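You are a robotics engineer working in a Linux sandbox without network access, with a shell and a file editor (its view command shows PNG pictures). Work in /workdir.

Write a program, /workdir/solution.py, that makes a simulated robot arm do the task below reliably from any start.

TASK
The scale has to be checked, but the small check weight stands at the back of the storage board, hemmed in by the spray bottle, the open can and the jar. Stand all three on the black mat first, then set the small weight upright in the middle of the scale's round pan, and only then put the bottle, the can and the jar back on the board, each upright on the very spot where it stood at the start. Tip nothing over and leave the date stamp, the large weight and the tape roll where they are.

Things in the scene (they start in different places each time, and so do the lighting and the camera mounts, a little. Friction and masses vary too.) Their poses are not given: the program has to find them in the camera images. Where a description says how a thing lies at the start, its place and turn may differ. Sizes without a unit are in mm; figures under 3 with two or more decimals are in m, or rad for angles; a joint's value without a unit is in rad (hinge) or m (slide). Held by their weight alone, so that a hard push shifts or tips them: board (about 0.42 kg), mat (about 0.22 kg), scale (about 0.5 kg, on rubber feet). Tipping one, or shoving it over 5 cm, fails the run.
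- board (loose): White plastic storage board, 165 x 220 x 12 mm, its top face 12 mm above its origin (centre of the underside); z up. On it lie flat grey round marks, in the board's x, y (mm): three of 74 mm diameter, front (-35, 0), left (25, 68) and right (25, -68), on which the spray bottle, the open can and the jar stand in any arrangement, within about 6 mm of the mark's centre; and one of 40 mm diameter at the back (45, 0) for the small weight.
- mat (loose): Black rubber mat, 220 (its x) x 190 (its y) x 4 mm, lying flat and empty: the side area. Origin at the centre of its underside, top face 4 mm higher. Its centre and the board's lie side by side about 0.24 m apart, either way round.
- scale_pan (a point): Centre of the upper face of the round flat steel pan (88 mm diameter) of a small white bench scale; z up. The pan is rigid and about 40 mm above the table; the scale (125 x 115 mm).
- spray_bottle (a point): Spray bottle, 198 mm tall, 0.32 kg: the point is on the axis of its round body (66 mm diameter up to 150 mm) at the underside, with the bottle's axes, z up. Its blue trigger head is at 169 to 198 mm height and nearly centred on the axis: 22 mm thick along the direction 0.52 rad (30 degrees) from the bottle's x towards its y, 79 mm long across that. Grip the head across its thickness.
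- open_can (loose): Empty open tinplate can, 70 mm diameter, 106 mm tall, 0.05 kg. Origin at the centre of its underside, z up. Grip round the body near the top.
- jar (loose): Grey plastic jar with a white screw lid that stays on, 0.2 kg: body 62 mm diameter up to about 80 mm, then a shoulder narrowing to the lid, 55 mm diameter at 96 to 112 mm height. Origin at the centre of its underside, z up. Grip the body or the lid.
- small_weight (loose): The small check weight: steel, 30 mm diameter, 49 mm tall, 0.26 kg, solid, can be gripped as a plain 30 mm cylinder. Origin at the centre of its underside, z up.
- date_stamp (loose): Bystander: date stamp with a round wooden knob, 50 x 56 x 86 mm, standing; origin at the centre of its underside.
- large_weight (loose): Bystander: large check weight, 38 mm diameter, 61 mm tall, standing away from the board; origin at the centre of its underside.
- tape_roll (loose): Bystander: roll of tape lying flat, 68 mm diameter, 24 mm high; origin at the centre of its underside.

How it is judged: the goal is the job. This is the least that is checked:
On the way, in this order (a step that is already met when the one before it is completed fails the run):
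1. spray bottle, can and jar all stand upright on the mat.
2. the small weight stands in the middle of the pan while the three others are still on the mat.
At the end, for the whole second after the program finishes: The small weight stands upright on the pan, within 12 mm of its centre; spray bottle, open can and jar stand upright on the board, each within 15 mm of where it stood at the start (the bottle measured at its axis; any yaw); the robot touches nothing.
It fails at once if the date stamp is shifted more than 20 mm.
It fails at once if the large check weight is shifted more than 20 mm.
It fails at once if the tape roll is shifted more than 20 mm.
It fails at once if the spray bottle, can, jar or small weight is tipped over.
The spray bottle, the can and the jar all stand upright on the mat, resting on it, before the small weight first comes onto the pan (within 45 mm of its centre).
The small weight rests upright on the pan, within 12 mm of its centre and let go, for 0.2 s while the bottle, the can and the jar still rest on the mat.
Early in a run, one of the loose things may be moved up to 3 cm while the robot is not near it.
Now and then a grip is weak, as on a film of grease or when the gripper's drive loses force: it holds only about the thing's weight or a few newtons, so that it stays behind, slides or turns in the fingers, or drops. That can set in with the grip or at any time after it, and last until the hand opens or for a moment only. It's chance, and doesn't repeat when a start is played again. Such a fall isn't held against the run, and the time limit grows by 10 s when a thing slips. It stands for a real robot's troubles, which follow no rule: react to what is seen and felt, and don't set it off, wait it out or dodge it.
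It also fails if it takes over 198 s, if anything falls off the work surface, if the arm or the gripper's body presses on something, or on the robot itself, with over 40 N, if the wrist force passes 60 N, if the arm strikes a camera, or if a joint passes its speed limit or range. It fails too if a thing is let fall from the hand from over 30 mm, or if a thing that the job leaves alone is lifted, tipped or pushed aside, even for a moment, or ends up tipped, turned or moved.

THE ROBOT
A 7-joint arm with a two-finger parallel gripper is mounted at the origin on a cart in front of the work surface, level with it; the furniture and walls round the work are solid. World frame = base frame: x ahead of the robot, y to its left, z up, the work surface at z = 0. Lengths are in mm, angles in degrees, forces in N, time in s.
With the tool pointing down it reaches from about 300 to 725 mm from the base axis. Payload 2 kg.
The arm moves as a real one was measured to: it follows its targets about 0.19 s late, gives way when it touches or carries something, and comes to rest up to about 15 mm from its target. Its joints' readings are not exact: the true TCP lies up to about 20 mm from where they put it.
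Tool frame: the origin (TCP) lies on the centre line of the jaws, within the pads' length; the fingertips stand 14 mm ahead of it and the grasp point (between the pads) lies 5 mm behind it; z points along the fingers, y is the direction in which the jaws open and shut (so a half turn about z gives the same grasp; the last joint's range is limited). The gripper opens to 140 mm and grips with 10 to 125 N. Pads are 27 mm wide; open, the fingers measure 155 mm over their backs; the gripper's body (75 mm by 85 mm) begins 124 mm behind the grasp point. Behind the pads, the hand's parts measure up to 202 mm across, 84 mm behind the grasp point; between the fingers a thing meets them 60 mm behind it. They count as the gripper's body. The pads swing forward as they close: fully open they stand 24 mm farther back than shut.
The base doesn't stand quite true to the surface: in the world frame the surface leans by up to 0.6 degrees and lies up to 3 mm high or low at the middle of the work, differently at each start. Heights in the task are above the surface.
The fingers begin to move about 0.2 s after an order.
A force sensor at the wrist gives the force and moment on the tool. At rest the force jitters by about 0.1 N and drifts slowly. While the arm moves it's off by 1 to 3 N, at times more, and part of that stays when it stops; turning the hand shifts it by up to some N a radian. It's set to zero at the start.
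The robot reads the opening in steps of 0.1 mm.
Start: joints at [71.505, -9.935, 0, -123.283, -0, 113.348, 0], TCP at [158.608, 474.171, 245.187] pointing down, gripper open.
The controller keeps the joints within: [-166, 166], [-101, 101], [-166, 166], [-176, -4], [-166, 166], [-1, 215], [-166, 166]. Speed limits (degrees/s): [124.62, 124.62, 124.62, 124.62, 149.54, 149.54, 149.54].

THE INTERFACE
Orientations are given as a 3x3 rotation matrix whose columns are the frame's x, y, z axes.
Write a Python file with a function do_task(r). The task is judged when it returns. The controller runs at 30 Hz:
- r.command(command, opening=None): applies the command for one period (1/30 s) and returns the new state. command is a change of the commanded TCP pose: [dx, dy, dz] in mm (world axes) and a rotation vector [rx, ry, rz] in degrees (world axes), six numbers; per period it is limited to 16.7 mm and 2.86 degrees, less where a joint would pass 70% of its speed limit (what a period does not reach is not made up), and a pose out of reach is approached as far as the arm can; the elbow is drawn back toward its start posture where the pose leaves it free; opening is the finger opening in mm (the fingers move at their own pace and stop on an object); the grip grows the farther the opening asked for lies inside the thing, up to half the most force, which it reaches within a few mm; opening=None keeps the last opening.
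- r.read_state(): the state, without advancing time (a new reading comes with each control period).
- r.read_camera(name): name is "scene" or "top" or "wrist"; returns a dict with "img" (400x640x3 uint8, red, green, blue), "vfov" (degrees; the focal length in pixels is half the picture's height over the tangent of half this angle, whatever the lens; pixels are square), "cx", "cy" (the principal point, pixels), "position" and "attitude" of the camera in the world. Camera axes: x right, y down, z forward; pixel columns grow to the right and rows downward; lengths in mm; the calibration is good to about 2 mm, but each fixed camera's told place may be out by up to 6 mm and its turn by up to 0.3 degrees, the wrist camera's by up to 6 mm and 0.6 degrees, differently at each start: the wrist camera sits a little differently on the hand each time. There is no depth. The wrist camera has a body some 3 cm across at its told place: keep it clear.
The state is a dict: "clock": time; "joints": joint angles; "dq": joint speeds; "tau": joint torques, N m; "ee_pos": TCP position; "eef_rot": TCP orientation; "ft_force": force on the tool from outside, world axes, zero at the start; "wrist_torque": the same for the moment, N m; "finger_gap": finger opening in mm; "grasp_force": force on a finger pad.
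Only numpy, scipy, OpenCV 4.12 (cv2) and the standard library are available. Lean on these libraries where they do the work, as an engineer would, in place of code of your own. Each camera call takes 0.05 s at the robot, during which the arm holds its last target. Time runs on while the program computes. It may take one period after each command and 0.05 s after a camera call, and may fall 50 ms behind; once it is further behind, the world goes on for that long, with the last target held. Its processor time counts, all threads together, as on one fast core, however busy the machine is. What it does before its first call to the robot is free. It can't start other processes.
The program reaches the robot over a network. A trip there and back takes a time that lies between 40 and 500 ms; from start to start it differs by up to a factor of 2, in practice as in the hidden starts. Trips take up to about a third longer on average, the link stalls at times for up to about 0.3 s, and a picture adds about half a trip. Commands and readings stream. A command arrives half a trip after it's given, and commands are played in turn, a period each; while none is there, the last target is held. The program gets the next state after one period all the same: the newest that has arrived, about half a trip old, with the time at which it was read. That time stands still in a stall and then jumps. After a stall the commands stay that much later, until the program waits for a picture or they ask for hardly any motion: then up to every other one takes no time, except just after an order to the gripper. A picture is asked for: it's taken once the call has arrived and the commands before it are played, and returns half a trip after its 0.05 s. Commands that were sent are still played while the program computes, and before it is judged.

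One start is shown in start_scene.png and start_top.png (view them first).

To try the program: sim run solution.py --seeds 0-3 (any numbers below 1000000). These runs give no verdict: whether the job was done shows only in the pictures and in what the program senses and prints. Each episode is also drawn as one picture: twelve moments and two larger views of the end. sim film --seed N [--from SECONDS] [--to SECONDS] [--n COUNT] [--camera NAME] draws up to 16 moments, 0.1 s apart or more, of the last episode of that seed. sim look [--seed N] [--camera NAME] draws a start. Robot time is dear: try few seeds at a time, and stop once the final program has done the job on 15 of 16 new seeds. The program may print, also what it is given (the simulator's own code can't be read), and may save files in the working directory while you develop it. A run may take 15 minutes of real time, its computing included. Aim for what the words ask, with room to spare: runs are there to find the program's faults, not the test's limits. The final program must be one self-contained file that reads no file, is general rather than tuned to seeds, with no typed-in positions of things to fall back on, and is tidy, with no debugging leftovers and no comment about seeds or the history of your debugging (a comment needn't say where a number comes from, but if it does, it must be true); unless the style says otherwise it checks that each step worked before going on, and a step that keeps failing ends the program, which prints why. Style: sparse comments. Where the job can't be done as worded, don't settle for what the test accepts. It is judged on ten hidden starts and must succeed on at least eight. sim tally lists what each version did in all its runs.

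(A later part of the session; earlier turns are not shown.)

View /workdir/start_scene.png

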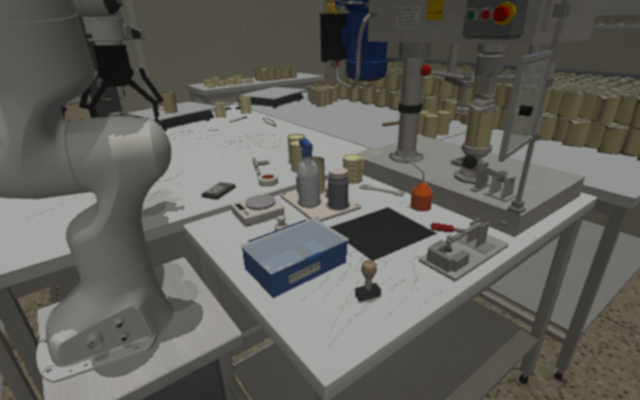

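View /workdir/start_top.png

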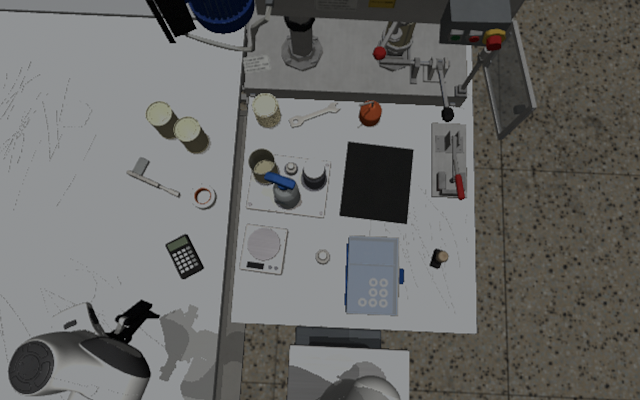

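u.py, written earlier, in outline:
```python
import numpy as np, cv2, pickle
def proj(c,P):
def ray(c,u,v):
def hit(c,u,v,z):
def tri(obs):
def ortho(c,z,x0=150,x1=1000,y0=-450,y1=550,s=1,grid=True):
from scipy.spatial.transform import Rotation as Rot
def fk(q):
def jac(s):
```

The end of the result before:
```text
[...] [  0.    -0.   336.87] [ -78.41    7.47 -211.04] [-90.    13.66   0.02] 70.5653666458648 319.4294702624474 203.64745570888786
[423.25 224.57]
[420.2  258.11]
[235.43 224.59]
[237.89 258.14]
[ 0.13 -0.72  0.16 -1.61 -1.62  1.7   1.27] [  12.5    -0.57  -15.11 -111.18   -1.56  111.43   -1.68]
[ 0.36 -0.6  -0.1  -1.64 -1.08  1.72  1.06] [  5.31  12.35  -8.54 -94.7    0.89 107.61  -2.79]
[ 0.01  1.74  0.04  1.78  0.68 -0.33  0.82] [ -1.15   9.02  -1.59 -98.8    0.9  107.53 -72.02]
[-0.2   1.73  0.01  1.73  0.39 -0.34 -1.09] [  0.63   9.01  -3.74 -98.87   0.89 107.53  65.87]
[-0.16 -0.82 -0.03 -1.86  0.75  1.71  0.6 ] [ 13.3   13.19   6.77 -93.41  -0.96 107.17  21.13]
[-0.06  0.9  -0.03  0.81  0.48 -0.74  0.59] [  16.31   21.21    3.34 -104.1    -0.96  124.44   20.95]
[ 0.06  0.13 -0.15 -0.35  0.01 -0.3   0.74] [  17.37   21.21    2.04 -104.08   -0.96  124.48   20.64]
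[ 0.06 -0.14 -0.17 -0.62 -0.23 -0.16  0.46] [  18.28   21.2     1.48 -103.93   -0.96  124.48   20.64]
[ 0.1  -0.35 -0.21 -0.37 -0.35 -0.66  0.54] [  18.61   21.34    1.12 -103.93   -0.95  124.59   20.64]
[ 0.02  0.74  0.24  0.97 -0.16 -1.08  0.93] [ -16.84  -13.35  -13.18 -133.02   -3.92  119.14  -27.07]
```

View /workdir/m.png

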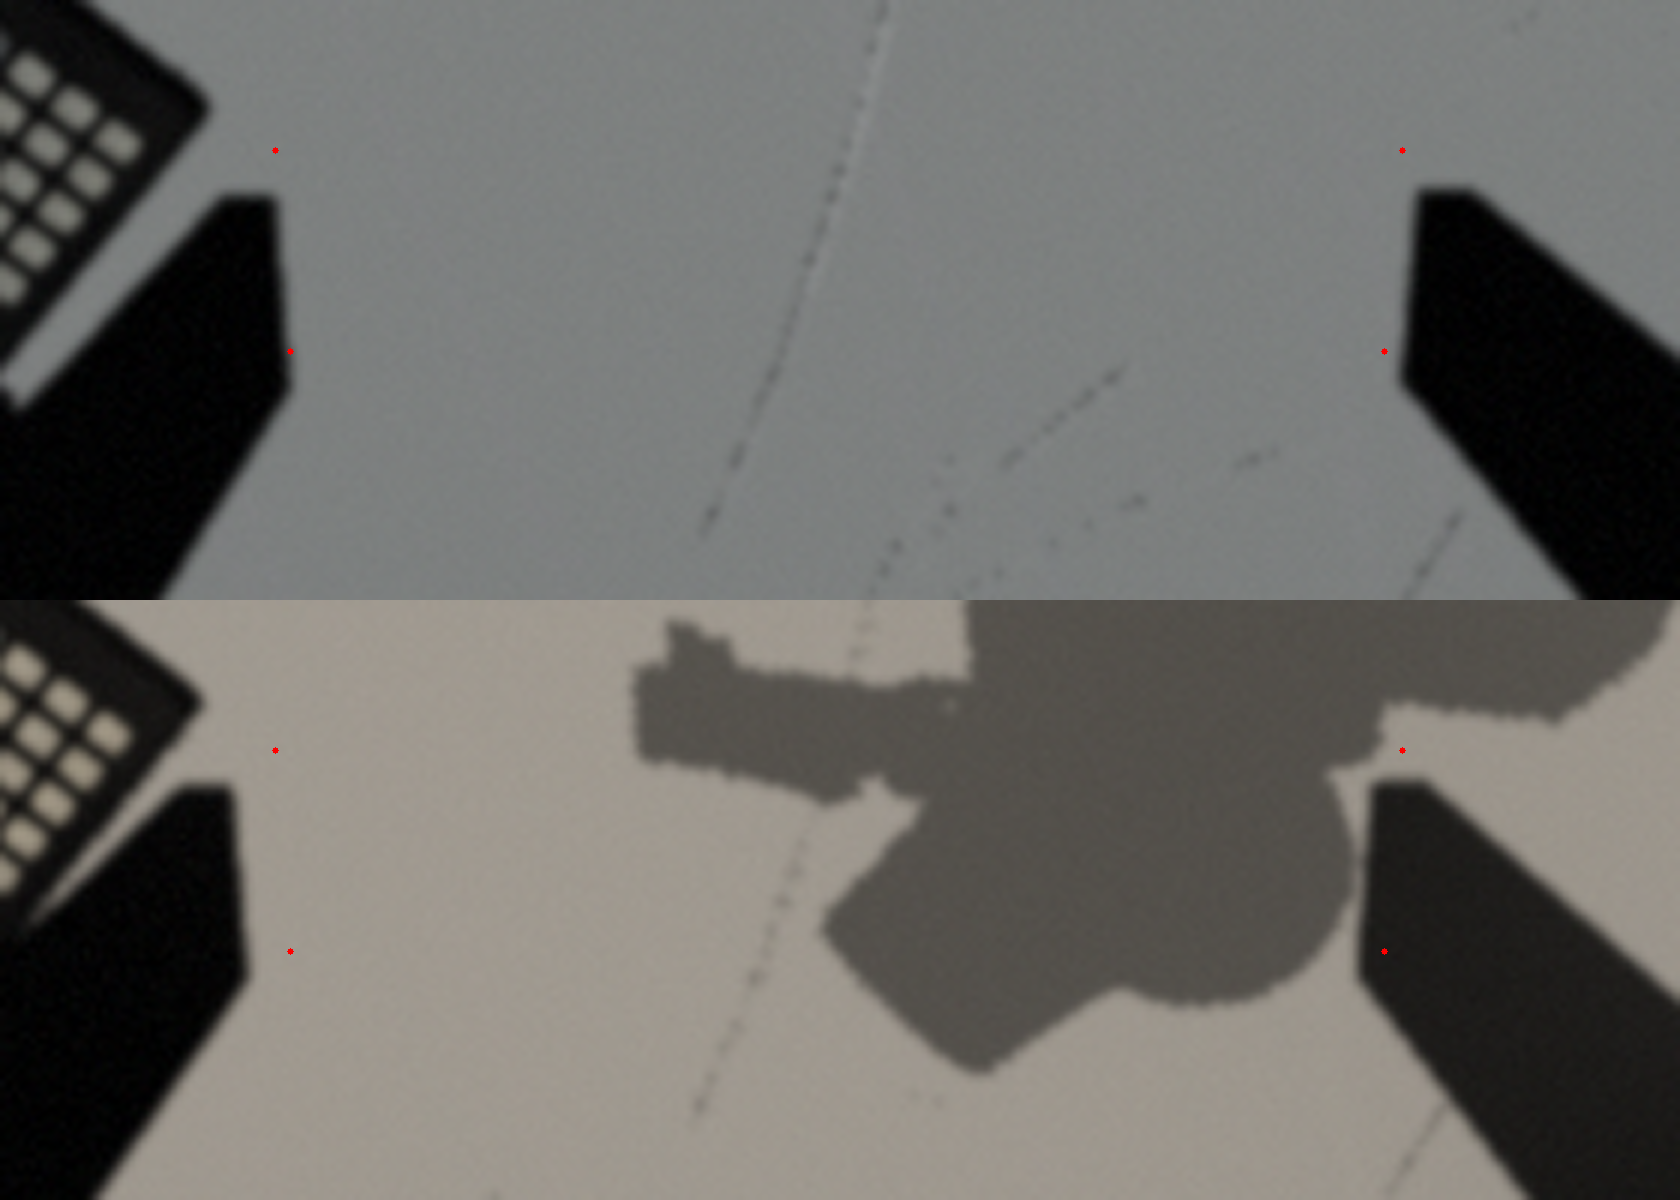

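```bash
cd /workdir; mkdir -p L; for s in $(seq 100 123); do for c in wrist top; do f=$(sim look --seed $s --camera $c | cut -d' ' -f2); mv $f L/${c}_$s.png; done; done; ls L | wc -l
cat > p2.py <<'E'
import numpy as np, pickle, time, cv2, os
from scipy.spatial.transform import Rotation as Rot
def Rz(y): return Rot.from_euler('z',y,degrees=True).as_matrix()@np.diag([1,-1,-1])
def do_task(r):
    np.set_printoptions(precision=1,suppress=True)
    s=r.read_state(); log=[]; pics=[]
    cur=np.r_[s['ee_pos'],np.degrees(np.arctan2(s['eef_rot'][1,0],s['eef_rot'][0,0]))]
    P=cur[:3].copy(); R=Rot.from_matrix(Rz(cur[3]))
    def step(p,op=None,d=np.zeros(6)):
        nonlocal cur,P,R
        P2=p[:3]+d[:3]; R2=Rot.from_rotvec(d[3:],degrees=True)*Rot.from_matrix(Rz(p[3]))
        st=r.command([*(P2-P),*(R2*R.inv()).as_rotvec(degrees=True)],op); P,R=P2,R2; cur=p.copy(); log.append((cur,st)); return st
    def move(p,v=250,op=None):
        p=np.array(p,float); a=cur.copy(); T=max(1.5*np.linalg.norm((p-a)[:3])/v,1.5*abs(p[3]-a[3])/70,.6); n=int(T*30)
        for i in range(1,n+1):
            t=i/n; step(a+(p-a)*t*t*(3-2*t),op)
    def wait(T,op=None):
        for i in range(int(T*30)): st=step(cur,op)
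        return st
    def snap(n):
        c=r.read_camera(n); c['name']=n; c['state']=r.read_state(); pics.append(c); return c
    def rep(tag,T=.8):
        s=wait(T); print(tag,cur,s['ee_pos']-cur[:3],np.degrees(Rot.from_matrix(s['eef_rot']@Rz(cur[3]).T).as_rotvec()),s['ft_force'],round(s['clock'],1))
    def dither(A,per,n):
        for i in range(1,n+1):
            w=2*np.pi*i/per; e=min(1,i/2)*(1-i/n)
            step(cur,d=A*e*np.array([6*np.sin(w),5*np.sin(w),4*np.cos(w),1*np.sin(w),-1*np.sin(w),1.5*np.cos(w)]))
    snap('top');snap('wrist')
    move([600,-55,200,0],op=0);rep('none');snap('wrist')
    for A,per,n in ((1,6,24),(1.6,6,24),(1.6,10,30)):
        for d in ([50,40,0,15],[-50,-40,0,-15]):
            move(np.array([600,-55,200,0])+d);move([600,-55,200,0]);dither(A,per,n);rep((A,per))
    snap('wrist')
    move([600,-55,50,0]);rep('low');snap('wrist')
    f0=r.read_state()['ft_force'][2]
    for i in range(120):
        s=step(cur+[0,0,-.6,0])
        if i%3==0 and cur[2]<35: print(round(s['clock'],2),cur[2].round(1),s['ee_pos'],s['ft_force'])
        if s['ft_force'][2]-f0>4: break
    rep('touch')
    move([600,-55,100,0]);rep('up')
    pickle.dump((log,pics),open(f'd/p2.pkl','wb'))
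E
sim run p2.py --seeds 0
```

```text
48
seed 0: ran (30.36 s)
  peaks (forces smoothed over 0.04 s; joint_speed as a share of its limit): {'wrist_N': 6.66, 'joint_speed': 0.22}
  printed:
    none [600. -55. 200.   0.] [-0.6 -2.9 -3.5] [-0.9 -0.7  0.1] [ 0.4 -0.5 -0.3] 5.3
    (1, 6) [600. -55. 200.   0.] [ 4.9  1.8 -4.6] [0.6 0.7 0.6] [ 0.4 -0.7  0.1] 8.4
    (1, 6) [600. -55. 200.   0.] [-2.   4.5 -3.1] [ 0.7 -0.4 -0.7] [ 0.2 -0.3 -0.1] 11.2
    (1.6, 6) [600. -55. 200.   0.] [ 5.8 -0.3 -4.4] [0.4 0.5 0.2] [ 0.1 -0.4  0.1] 13.9
    (1.6, 6) [600. -55. 200.   0.] [-2.2  3.  -3. ] [ 0.3 -0.3 -0.4] [ 0.2 -0.2 -0. ] 16.7
    (1.6, 10) [600. -55. 200.   0.] [ 5.8 -0.9 -4.5] [0.2 0.3 0.1] [ 0.6 -0.4 -0.2] 19.8
    (1.6, 10) [600. -55. 200.   0.] [-1.6  1.6 -2.8] [ 0.1 -0.3 -0.2] [ 0.2 -0.2  0. ] 22.8
    low [600. -55.  50.   0.] [-1.4  1.6 -4.3] [ 0.2  0.7 -0.2] [ 0.4 -0.4  0.2] 24.7
    25.76 35.0 [599.4 -53.5  42.5] [ 0.3 -0.   0.9]
    25.78 33.2 [599.3 -53.5  42. ] [0.3 0.  0.2]
    25.78 31.4 [599.3 -53.5  42. ] [0.3 0.  0.2]
    26.06 29.6 [599.2 -53.5  36.8] [ 0.1 -0.5  0.4]
    26.16 27.8 [599.2 -53.5  36. ] [ 0.6 -0.7 -0.3]
    26.26 26.0 [599.4 -53.5  35.4] [ 0.3 -0.5  0.1]
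    26.36 24.2 [599.4 -53.5  34.3] [ 0.3 -0.9  0. ]
    26.43 22.4 [599.4 -53.5  33.1] [ 0.4 -1.   0.1]
    26.56 20.6 [599.4 -53.5  30.8] [ 0.4 -0.3  0.1]
    26.65 18.8 [599.3 -53.5  29. ] [ 0.3 -0.1  0.2]
    touch [600.  -55.   17.6   0. ] [-0.7  1.5 10.5] [ 0.2  0.6 -0.2] [-1.6 -0.4  6.3] 27.5
    up [600. -55. 100.   0.] [ 5.5  0.9 -2.1] [ 0.1 -0.7 -0.2] [ 0.6 -0.2 -0. ] 28.9
seed 0 drawn, picture: /workdir/pics/film_4_0.png
1 run
```

```bash
cd /workdir; cat > a1.py <<'E'
from u import *
from scipy import ndimage as ni, optimize as so
np.set_printoptions(precision=2,suppress=True,linewidth=200)
def edge(g,P,N,w=6):
    t=np.arange(-w,w+.01,.25); Q=P[:,None]+t[None,:,None]*N[:,None]
    v=ni.map_coordinates(g,[Q[...,1],Q[...,0]],order=1); d=abs(np.gradient(ni.gaussian_filter1d(v,2,axis=1),axis=1))
    k=d.argmax(1); W=np.clip(d-.5*d.max(1,keepdims=True),0,None)*(abs(t-t[k][:,None])<2.5)
    return P+N*((W*t).sum(1)/W.sum(1))[:,None],d.max(1)
R=[]
for s in range(100,124):
    g=cv2.imread(f'L/wrist_{s}.png').astype('f4').mean(2)
    m=(g<.45*np.median(g[200:300,260:400]))
    o=[]
    for sg,u0 in ((-1,330),(1,330)):
        u=u0
        while not m[243,u]: u+=sg
        v=243
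        while m[v,u+sg*4]: v-=1
        a,_=edge(g,np.array([[u,v+k] for k in range(5,22)],float),np.tile([1.,0],(17,1)),4)
        b,_=edge(g,np.array([[u+sg*k,v] for k in (3,4,5)],float),np.tile([0,1.],(3,1)),4)
        vv=b[:,1].mean(); o+=[np.polyval(np.polyfit(a[:,1],a[:,0],1),vv+13),vv]
    R.append(o); print(s,np.array(o),round(o[2]-o[0],1))
R=np.array(R);print(R.mean(0),R.std(0),np.median(R,0))
# distortion from straight edges
log,p=pickle.load(open('d/p1_624_-55.pkl','rb'))
w=[c for c in p if c['name']=='wrist']
def line(c,a,b):
    g=c['img'].astype('f4').mean(2);a=np.array(a,float);b=np.array(b,float);n=(b-a)[::-1]*[1,-1];n/=np.linalg.norm(n)
    P,_=edge(g,np.linspace(a,b,80),np.tile(n,(80,1)),5); f=200/np.tan(np.radians(c['vfov']/2));x=(P-[c['cx'],c['cy']])/f
    def res(k):
        y=x*(1+k[0]*(x**2).sum(1))[:,None]; y0=y-y.mean(0); return (y@[np.cos(k[1]),np.sin(k[1])]-k[2])*f/(1+k[0]*(x**2).sum(1))
    r=so.least_squares(res,[0,np.arctan2(n[1],n[0]),x.mean(0)@n],loss='soft_l1',f_scale=.3);print(r.x[0],np.median(abs(r.fun)),np.polyfit(np.linspace(-1,1,80),(P-a)@n,2))
line(w[5],(97,5),(143,290));line(w[4],(105,20),(30,380));line(w[4],(125,12),(630,215));line(w[10],(20,44),(380,50))
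cv2.imwrite('m.png',np.vstack([np.hstack([w[5]['img'],w[4]['img']]),np.hstack([w[10]['img'],p[0]['img']])])[...,::-1])
line(p[0],(5,14),(140,16));line(p[0],(466,120),(477,315))
E
python3 a1.py
```

View /workdir/m.png

```text
100 [234.68 230.58 421.69 231.96] 187.0
101 [235.33 231.2  424.08 230.16] 188.8
102 [236.12 221.23 419.94 221.13] 183.8
103 [239.13 229.22 425.59 229.96] 186.5
104 [233.26 230.23 421.21 230.18] 188.0
105 [241.46 226.13 430.22 224.24] 188.8
106 [234.57 226.11 423.58 226.53] 189.0
107 [237.38 225.81 423.   224.15] 185.6
108 [235.77 229.21 419.45 230.21] 183.7
109 [242.31 223.77 431.02 225.22] 188.7
110 [234.18 231.76 423.58 231.39] 189.4
111 [236.47 229.08 423.92 227.56] 187.4
112 [238.95 226.18 427.9  225.13] 188.9
113 [235.91 219.42 425.13 220.17] 189.2
114 [236.33 227.17 420.76 226.77] 184.4
115 [236.26 219.75 419.2  220.12] 182.9
116 [230.53 218.21 418.37 219.84] 187.8
117 [237.49 220.8  421.11 221.26] 183.6
118 [233.   224.46 419.13 225.85] 186.1
119 [236.6  235.12 425.26 236.43] 188.7
120 [231.42 223.68 417.81 224.21] 186.4
121 [238.63 222.77 429.01 222.15] 190.4
122 [237.44 226.41 421.51 227.13] 184.1
123 [233.23 228.4  422.58 227.75] 189.4
[236.1  226.11 423.13 226.23] [2.77 4.26 3.6  4.22] [236.19 226.15 422.79 226.19]
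0.010359185788281064 2.1353074142821526 [ 1.54  0.51 -0.49]
-0.02258914406154479 0.8156263961629462 [-0.11 -0.54  0.59]
-0.050901750941096106 0.49184895024427977 [ 5.68  3.48 -3.77]
-0.057993245780023316 0.8391010821343121 [ 3.35 -1.85 -2.98]
0.007397130080104612 0.12920162936449914 [-0.04  0.24 -0.89]
-0.0029961235974870688 0.22076378817332554 [-0.01 -0.5   2.36]
```

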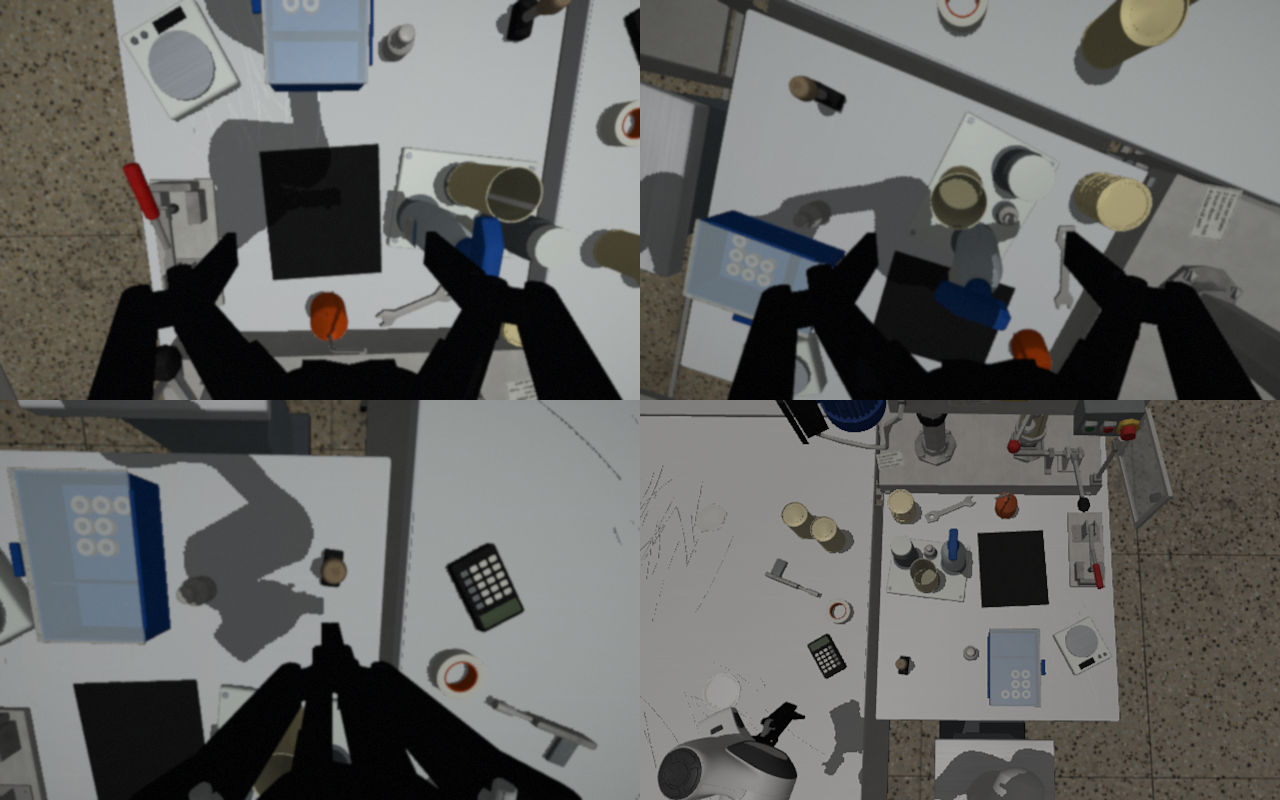

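```bash
cd /workdir; sed -i '/^line(w\[5\]/,$d' a1.py; cat >> a1.py <<'E'
line(w[5],(113,5),(137,155));line(w[4],(104,5),(65,205));line(w[4],(160,8),(630,215));line(w[10],(5,51),(385,58));line(w[5],(566,5),(545,160));line(w[5],(584,5),(540,280))
line(w[0],(5,212),(560,30))
E
python3 a1.py | tail -7
python3 -c "
import cv2,numpy as np
ims=[cv2.imread(f'L/top_{i}.png') for i in range(100,124)]
c=[cv2.resize(i[90:330,220:490],None,fx=1.25,fy=1.25,interpolation=cv2.INTER_CUBIC) for i in ims]
cv2.imwrite('m.png',np.vstack([np.hstack(c[i:i+6]) for i in (0,6,12,18)]))"
```

View /workdir/m.png

```text
-0.002113083650607474 0.15774934714712627 [-0.01 -1.65 -1.57]
-0.00039486297346031415 0.07006197064658995 [-0.13  0.27  3.8 ]
0.005005171647181846 0.732263723093262 [ 0.25 -1.33  2.5 ]
0.006153022495193299 0.1246944873394236 [-0.29  0.29  1.46]
-0.0019583849291434753 0.0407385994071015 [ 0.03 -0.72 -0.48]
0.006404737108427471 0.06973372038685646 [-1.87 -1.54  3.92]
-0.0002964979549979838 0.08242198147891627 [ 0.15  3.26 -1.22]
```

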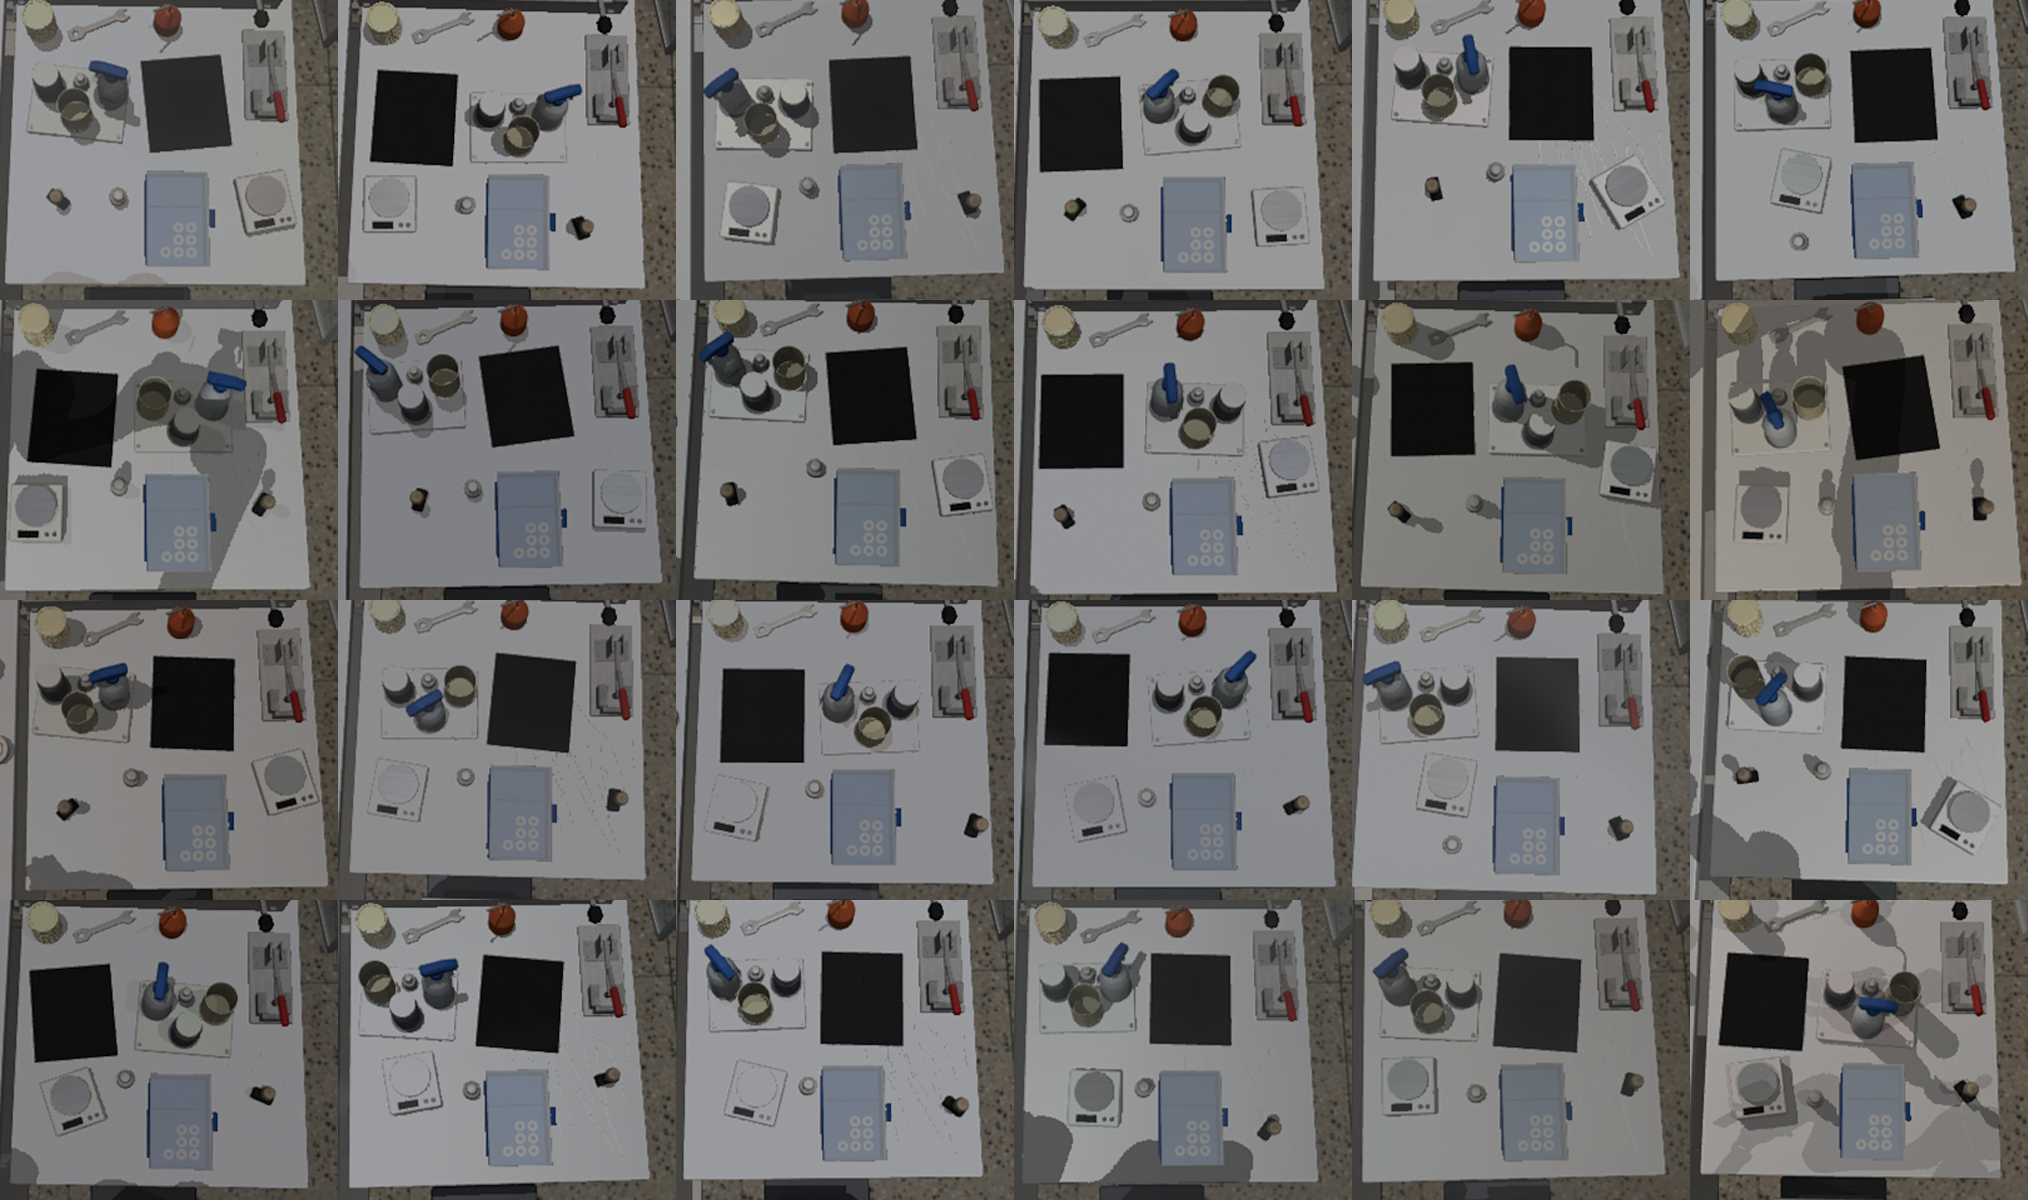

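```bash
cd /workdir; cat > vis.py <<'E'
import cv2
import numpy as np
from scipy import ndimage, optimize
from scipy.sparse.csgraph import dijkstra
from scipy.spatial.transform import Rotation

BOARD_TOP, MAT_TOP, PAN_TOP = 12.0, 4.0, 40.0
UP = np.array([0.0, 0.0, 1.0])


class Failure(Exception):
    pass


def heading(deg):
    a = np.radians(deg)
    return np.stack([np.cos(a), np.sin(a)], -1)


def turn(deg):
    return Rotation.from_euler("z", deg, degrees=True).as_matrix()


def unit(v):
    return v / np.maximum(np.linalg.norm(v, axis=-1, keepdims=True), 1e-9)


def grid(xs, ys, zs):
    return np.stack(np.meshgrid(xs, ys, zs, indexing="ij"), -1).reshape(-1, 3)


def around(p, span, step):
    d = np.arange(-span, span + 0.1, step)
    return p + grid(d, d, [0.0])


# ---------------------------------------------------------------- vision

def ring(radius, height, n=72):
    """Outline: points, and their outward directions."""
    out = np.c_[heading(np.arange(n) * 360 / n), np.zeros(n)]
    return out * radius + UP * height, out


def rectangle(length, width, height, n=20):
    pts, out = [], []
    for k in range(4):
        a, b = (length, width) if k % 2 == 0 else (width, length)
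        side = np.c_[np.full(n, a / 2), np.linspace(-0.42, 0.42, n) * b, np.full(n, height)]
        pts.append(side @ turn(90 * k).T)
        out.append(np.tile(turn(90 * k)[:, 0], (n, 1)))
    return np.vstack(pts), np.vstack(out)


def turned(outline, yaw):
    return tuple(a @ turn(yaw).T for a in outline)


class View:
    def __init__(self, shot):
        self.pos, self.rot = np.array(shot["position"]), np.array(shot["attitude"])
        self.rgb = cv2.GaussianBlur(shot["img"].astype(np.float32), (0, 0), 0.6)
        self.f = self.rgb.shape[0] / 2 / np.tan(np.radians(shot["vfov"] / 2))
        self.centre = np.array([shot["cx"], shot["cy"]])
        self.grey = self.rgb.mean(2)
        red, green, blue = cv2.split(self.rgb)
        self.blue = (blue - red) / (blue + red + 20)
        self.yellow = ((red + green) / 2 - blue) / (self.grey + 15)
        # Edge direction as a doubled angle, its strength saturated so that shade matters little.
        log = np.log(self.rgb + 25)
        gx, gy = (cv2.Sobel(log, -1, *d, scale=1 / 8) for d in ((1, 0), (0, 1)))
        size = np.sqrt((gx * gx + gy * gy).sum(2)) + 1e-6
        edge = np.dstack([(gx * gx - gy * gy).sum(2), (2 * gx * gy).sum(2)])
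        self.edge = cv2.GaussianBlur(edge / (size * (size + 0.03))[..., None], (0, 0), 0.8)

    def project(self, p):
        q = (p - self.pos) @ self.rot
        return self.centre + self.f * q[..., :2] / q[..., 2:]

    def on_plane(self, uv, z):
        ray = np.c_[(uv - self.centre) / self.f, np.ones(len(uv))] @ self.rot.T
        return self.pos + ray * (z - self.pos[2]) / ray[:, 2:]

    def sample(self, image, uv):
        return cv2.remap(image, uv.astype(np.float32), None, cv2.INTER_LINEAR)

    def normals(self, pts, out):
        along = unit(self.project(pts + np.cross(UP, out)) - self.project(pts))
        return along[:, ::-1] * [-1, 1]

    def match(self, outline, places):
        """How well the picture's edges follow the outline at each place, -1 to 1."""
        pts, out = outline
        n = self.normals(pts + places.mean(0), out)
        edge = self.sample(self.edge, self.project(places[:, None] + pts))
        return (edge[..., 0] * (n[:, 0] ** 2 - n[:, 1] ** 2)
                + edge[..., 1] * 2 * n[:, 0] * n[:, 1]).mean(1)

    def mean(self, image, pts, places):
        return self.sample(image, self.project(places[:, None] + pts)).mean(1)

    def edges(self, image, uv, n, sign, reach):
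        """The steepest step along each normal (sign +1: brighter outside, 0: either)."""
        t = np.arange(-reach - 1, reach + 1.01, 0.25)
        slope = ndimage.gaussian_filter1d(
            self.sample(image, uv[:, None] + t[:, None] * n[:, None]), 2, axis=1, order=1) * 4
        slope = slope * sign if sign else abs(slope)
        peak = np.zeros_like(slope)
        mid = slope[:, 1:-1]
        peak[:, 1:-1] = mid * (mid > slope[:, :-2]) * (mid >= slope[:, 2:])
        k = (peak * np.exp(-0.5 * (t / reach) ** 2)).argmax(1).clip(1, len(t) - 2)
        a, b, c = (slope[np.arange(len(k)), k + d] for d in (-1, 0, 1))
        shift = t[k] + 0.25 * np.clip((a - c) / np.minimum(2 * (a - 2 * b + c), -1e-9), -1, 1)
        return uv + n * shift[:, None], peak[np.arange(len(k)), k]

    def fit(self, outline, place, image, sign, faint, free=(0, 1), yaw=0.0):
        """Refine the free ones of x, y, z, yaw. Returns place, yaw and the share of edge found."""
        pose, free = np.r_[place, yaw], list(free)
        for reach in (4, 2, 2):
            pts, out = turned(outline, pose[3])
            n = self.normals(pts + pose[:3], out)
            seen, strength = self.edges(image, self.project(pts + pose[:3]), n, sign, reach)
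            weight = np.clip(strength / faint - 0.5, 0, 1)

            def misfit(step):
                p = pose.copy()
                p[free] += step
                return ((self.project(outline[0] @ turn(p[3]).T + p[:3]) - seen) * n).sum(1)

            step = optimize.least_squares(
                lambda s: np.r_[weight * misfit(s), 0.01 * s], np.zeros(len(free)),
                loss="cauchy", f_scale=reach / 5, max_nfev=12).x
            share = (weight * (abs(misfit(step)) < 1)).mean()
            pose[free] += step
        return pose[:3], pose[3], share


def find_mat(view, places, yaws, free=(0, 1, 3)):
    outline = rectangle(220, 190, MAT_TOP)
    inside = grid(np.linspace(-95, 95, 5), np.linspace(-80, 80, 5), [MAT_TOP])
    dark = view.mean(view.grey, inside, places)
    places = places[np.argsort(dark)[:600]]
    scores = np.array([view.match(turned(outline, a), places) for a in yaws])
    i, j = np.unravel_index(scores.argmax(), scores.shape)
    return view.fit(outline, places[j], view.grey, 1, 4, free, yaws[i])


def disc(radius, height):
    return np.vstack([ring(radius * k, height, 12)[0] for k in (0.45, 0.85)])


def find_can(view, places, free=(0, 1)):
    tint = view.mean(view.yellow, disc(33, 106), places) - np.median(view.yellow[::8, ::8])
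    score = view.match(ring(34, 106, 40), places) + 3 * np.minimum(tint, 0.15)
    return view.fit(ring(33.5, 106), places[score.argmax()], view.grey, 1, 2, free)


def find_jar(view, places, free=(0, 1)):
    lid = view.mean(view.grey, disc(27, 112), places)
    rim = view.mean(view.grey, ring(31, 100, 24)[0], places)
    body = view.mean(view.grey, ring(31, 30, 24)[0], places)
    score = view.match(ring(27.5, 112, 40), places) + (lid - (rim + body) / 2) / (lid + 20)
    return view.fit(ring(27.5, 112), places[score.argmax()], view.grey, -1, 2, free)


def find_bottle(view, places, free=(0, 1, 3)):
    """By the blue head. The yaw is that of its long side."""
    count, labels = cv2.connectedComponents((view.blue > 0.25).astype(np.uint8))
    best = None
    for k in np.flatnonzero(np.bincount(labels.ravel())[1:] > 60) + 1:
        pts = view.on_plane(np.argwhere(labels == k)[:, ::-1], places[0, 2] + 188)[:, :2]
        spread, axes = np.linalg.eigh(np.cov(pts.T))
        width, length = np.sqrt(12 * spread)
        away = np.linalg.norm(places[:, :2] - pts.mean(0), axis=1).min()
        odd = abs(length - 79) + abs(width - 27) + away
        if best is None or odd < best[0]:
            best = odd, pts.mean(0), np.degrees(np.arctan2(axes[1, 1], axes[0, 1]))
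    if best is None or best[0] > 50:
        return places.mean(0), 0.0, 0.0
    place, yaw = np.r_[best[1], places[0, 2]], best[2]
    pts, out = rectangle(79, 22, 196)
    facing = ((view.pos - place) @ turn(yaw) - pts) * out
    pts[facing.sum(1) > 0, 2] = 172
    keep = abs(pts[:, 0]) > 16
    return view.fit((pts[keep], out[keep]), place, view.blue, -1, 0.02, free, yaw)


def find_pan(view, places, free=(0, 1)):
    score = view.match(ring(44, PAN_TOP, 48), places)
    return view.fit(ring(44, PAN_TOP), places[score.argmax()], view.grey, 0, 1.5, free)
E
cat > t1.py <<'E'
from vis import *
import pickle,time
np.set_printoptions(precision=1,suppress=True,linewidth=200)
c0=pickle.load(open('d/p0.pkl','rb'))['top']
ims=[]
def draw(v,im,o,p,yaw,col,S,off):
    for u in v.project(turned(o,yaw)[0]+p): cv2.circle(im,tuple(((u-off+.5)*S).astype(int)),1,col,-1)
for s in range(100,124):
    c=dict(c0,img=cv2.imread(f'L/top_{s}.png')[...,::-1]); t=time.process_time()
    v=View(c); 
    m=find_mat(v,grid(np.arange(480,740,5.),np.arange(-200,350,5.),[0]),np.arange(-18,19,3.))
    sides=np.vstack([around(m[0]+[0,k*240,BOARD_TOP],130,4) for k in (-1,1)])
    b=find_bottle(v,sides)
    side=np.sign(b[0][1]-m[0][1])
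    pl=around(m[0]+[0,side*240,BOARD_TOP],120,3); pl=pl[np.linalg.norm(pl-b[0],axis=1)>60]; pl=pl[np.linalg.norm(pl-b[0],axis=1)<165]
    cn=find_can(v,pl); pl=pl[np.linalg.norm(pl-cn[0],axis=1)>60]
    j=find_jar(v,pl)
    p=find_pan(v,grid(np.arange(260,540,3.),np.arange(-350,350,3.),[0]))
    D=lambda a,b:np.linalg.norm(a[0]-b[0])
    print(s,m[0],round(m[1]),p[0],np.array([x[2]*100 for x in (m,b,cn,j,p)]),np.array([D(b,cn),D(b,j),D(j,cn)]),round(time.process_time()-t,2))
    S=1.3;off=np.array([220,90]);im=cv2.resize(c['img'][90:330,220:480,::-1],None,fx=S,fy=S,interpolation=cv2.INTER_CUBIC)
    for o,x in ((rectangle(220,190,4,5),m),(rectangle(79,22,190,4),b),(ring(34,106,12),cn),(ring(27.5,112,12),j),(ring(44,40,12),p)): draw(v,im,o,x[0],x[1],(0,0,255),S,off)
    ims.append(im)
cv2.imwrite('m.png',np.vstack([np.hstack(ims[i:i+6]) for i in (0,6,12,18)]))
E
python3 t1.py
```

View /workdir/m.png

```text
100 [617.2 -44.4   0. ] 5 [ 399.7 -208.8    0. ] [53.8 33.3 59.7 50.  93.1] [109.9 140.5 113.8] 0.42
101 [578.3 204.    0. ] -3 [534.3 -28.    0. ] [50.  43.3 63.5 50.  50. ] [108.  129.9  95.9] 0.35
102 [612.8 -67.7   0. ] 3 [376.  205.5   0. ] [100.   51.7  72.2  72.4  97.2] [ 92.1 140.8  89.4] 0.34
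103 [568.8 226.8   0. ] 2 [ 368.4 -210.9    0. ] [58.7 40.4 63.9 64.2 84.7] [134.5  90.9  85.3] 0.35
104 [638.9 -73.7   0. ] 0 [ 421.7 -230.5    0. ] [100.   51.7  67.9  99.6  68.1] [ 84.5 138.8  95.9] 0.31
105 [635.2 -83.8   0. ] 2 [444.7 123.    0. ] [100.   50.   63.9  60.2  83.3] [ 94.8  90.2 133. ] 0.33
106 [581.9 212.9   0. ] -4 [376.3 287.    0. ] [100.   46.7  65.3  80.6  80.6] [142.9  92.7  79.6] 0.32
107 [633.7 -48.3   0. ] 8 [ 409.3 -247.1    0. ] [76.2 43.  66.2 87.2 77.8] [132.4  82.1  88.3] 0.28
108 [633.2 -63.5   0. ] 4 [ 436.8 -257.4    0. ] [100.   50.   72.2  91.7  95.8] [141.4  86.7  89.9] 0.4
109 [573.1 225.2   0. ] 0 [549.3 -31.1   0. ] [100.   51.7  59.7  52.8  52.8] [ 97.7 134.7 114.3] 0.38
110 [602.8 196.8   0. ] 1 [ 465.6 -240.9    0. ] [91.2 45.  82.3 70.8 70.8] [129.   81.9  90.3] 0.28
111 [605.7 -76.6   0. ] 8 [373.6 211.    0. ] [100.   58.3  94.4  67.   71.4] [ 91.7  90.  142. ] 0.28
112 [617.2 -60.1   0. ] -2 [ 444.  -253.1    0. ] [76.2 42.3 63.9 47.2 94.4] [ 93.2 132.3 115.9] 0.28
113 [618.5 -60.    0. ] -6 [427.4 236.6   0. ] [66.2 40.  63.9 64.3 80.5] [ 95.  100.8 136.1] 0.29
114 [586.6 182.    0. ] 0 [548.9 -64.1   0. ] [100.   50.   63.9  61.3  47.2] [ 93.7 141.8  93.9] 0.29
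115 [624.8 212.7   0. ] -1 [383.6 191.5   0. ] [98.8 48.9 62.5 62.6 88.9] [ 90.8 131.8  95.3] 0.27
116 [613.2 -42.7   0. ] -1 [436.9 156.7   0. ] [100.   73.3  63.9  71.1  58. ] [111.7 139.3 103.8] 0.28
117 [614.7 -62.2   0. ] -3 [ 364.7 -236.8    0. ] [98.8 48.3 57.5 81.9 61.1] [ 64.5  88.5 123.6] 0.36
118 [594.8 212.7   0. ] 5 [399.5 212.    0. ] [55.  45.  62.5 61.1 86.1] [130.3  88.3  88.9] 0.3
119 [614.5 -35.1   0. ] -4 [445.1 210.3   0. ] [68.8 48.3 65.3 75.  88.2] [136.3  93.3  87. ] 0.3
120 [626.7 -44.3   0. ] -1 [418.  187.6   0. ] [96.2 51.7 50.  64.6 83.4] [ 98.5 128.9 107.9] 0.3
121 [628.4 -19.2   0. ] -1 [408.8 190.7   0. ] [50.  46.7 60.8 56.9 90.3] [ 99.  135.1 111.2] 0.27
122 [617.3 -43.    0. ] -4 [432.8 243.7   0. ] [100.   48.3  58.   68.5  80.6] [118.  138.3 103.1] 0.27
123 [619.3 211.    0. ] -4 [428.5 220.7   0. ] [100.   48.3 100.   74.7  84.7] [ 89.2  97.8 136.1] 0.28
```

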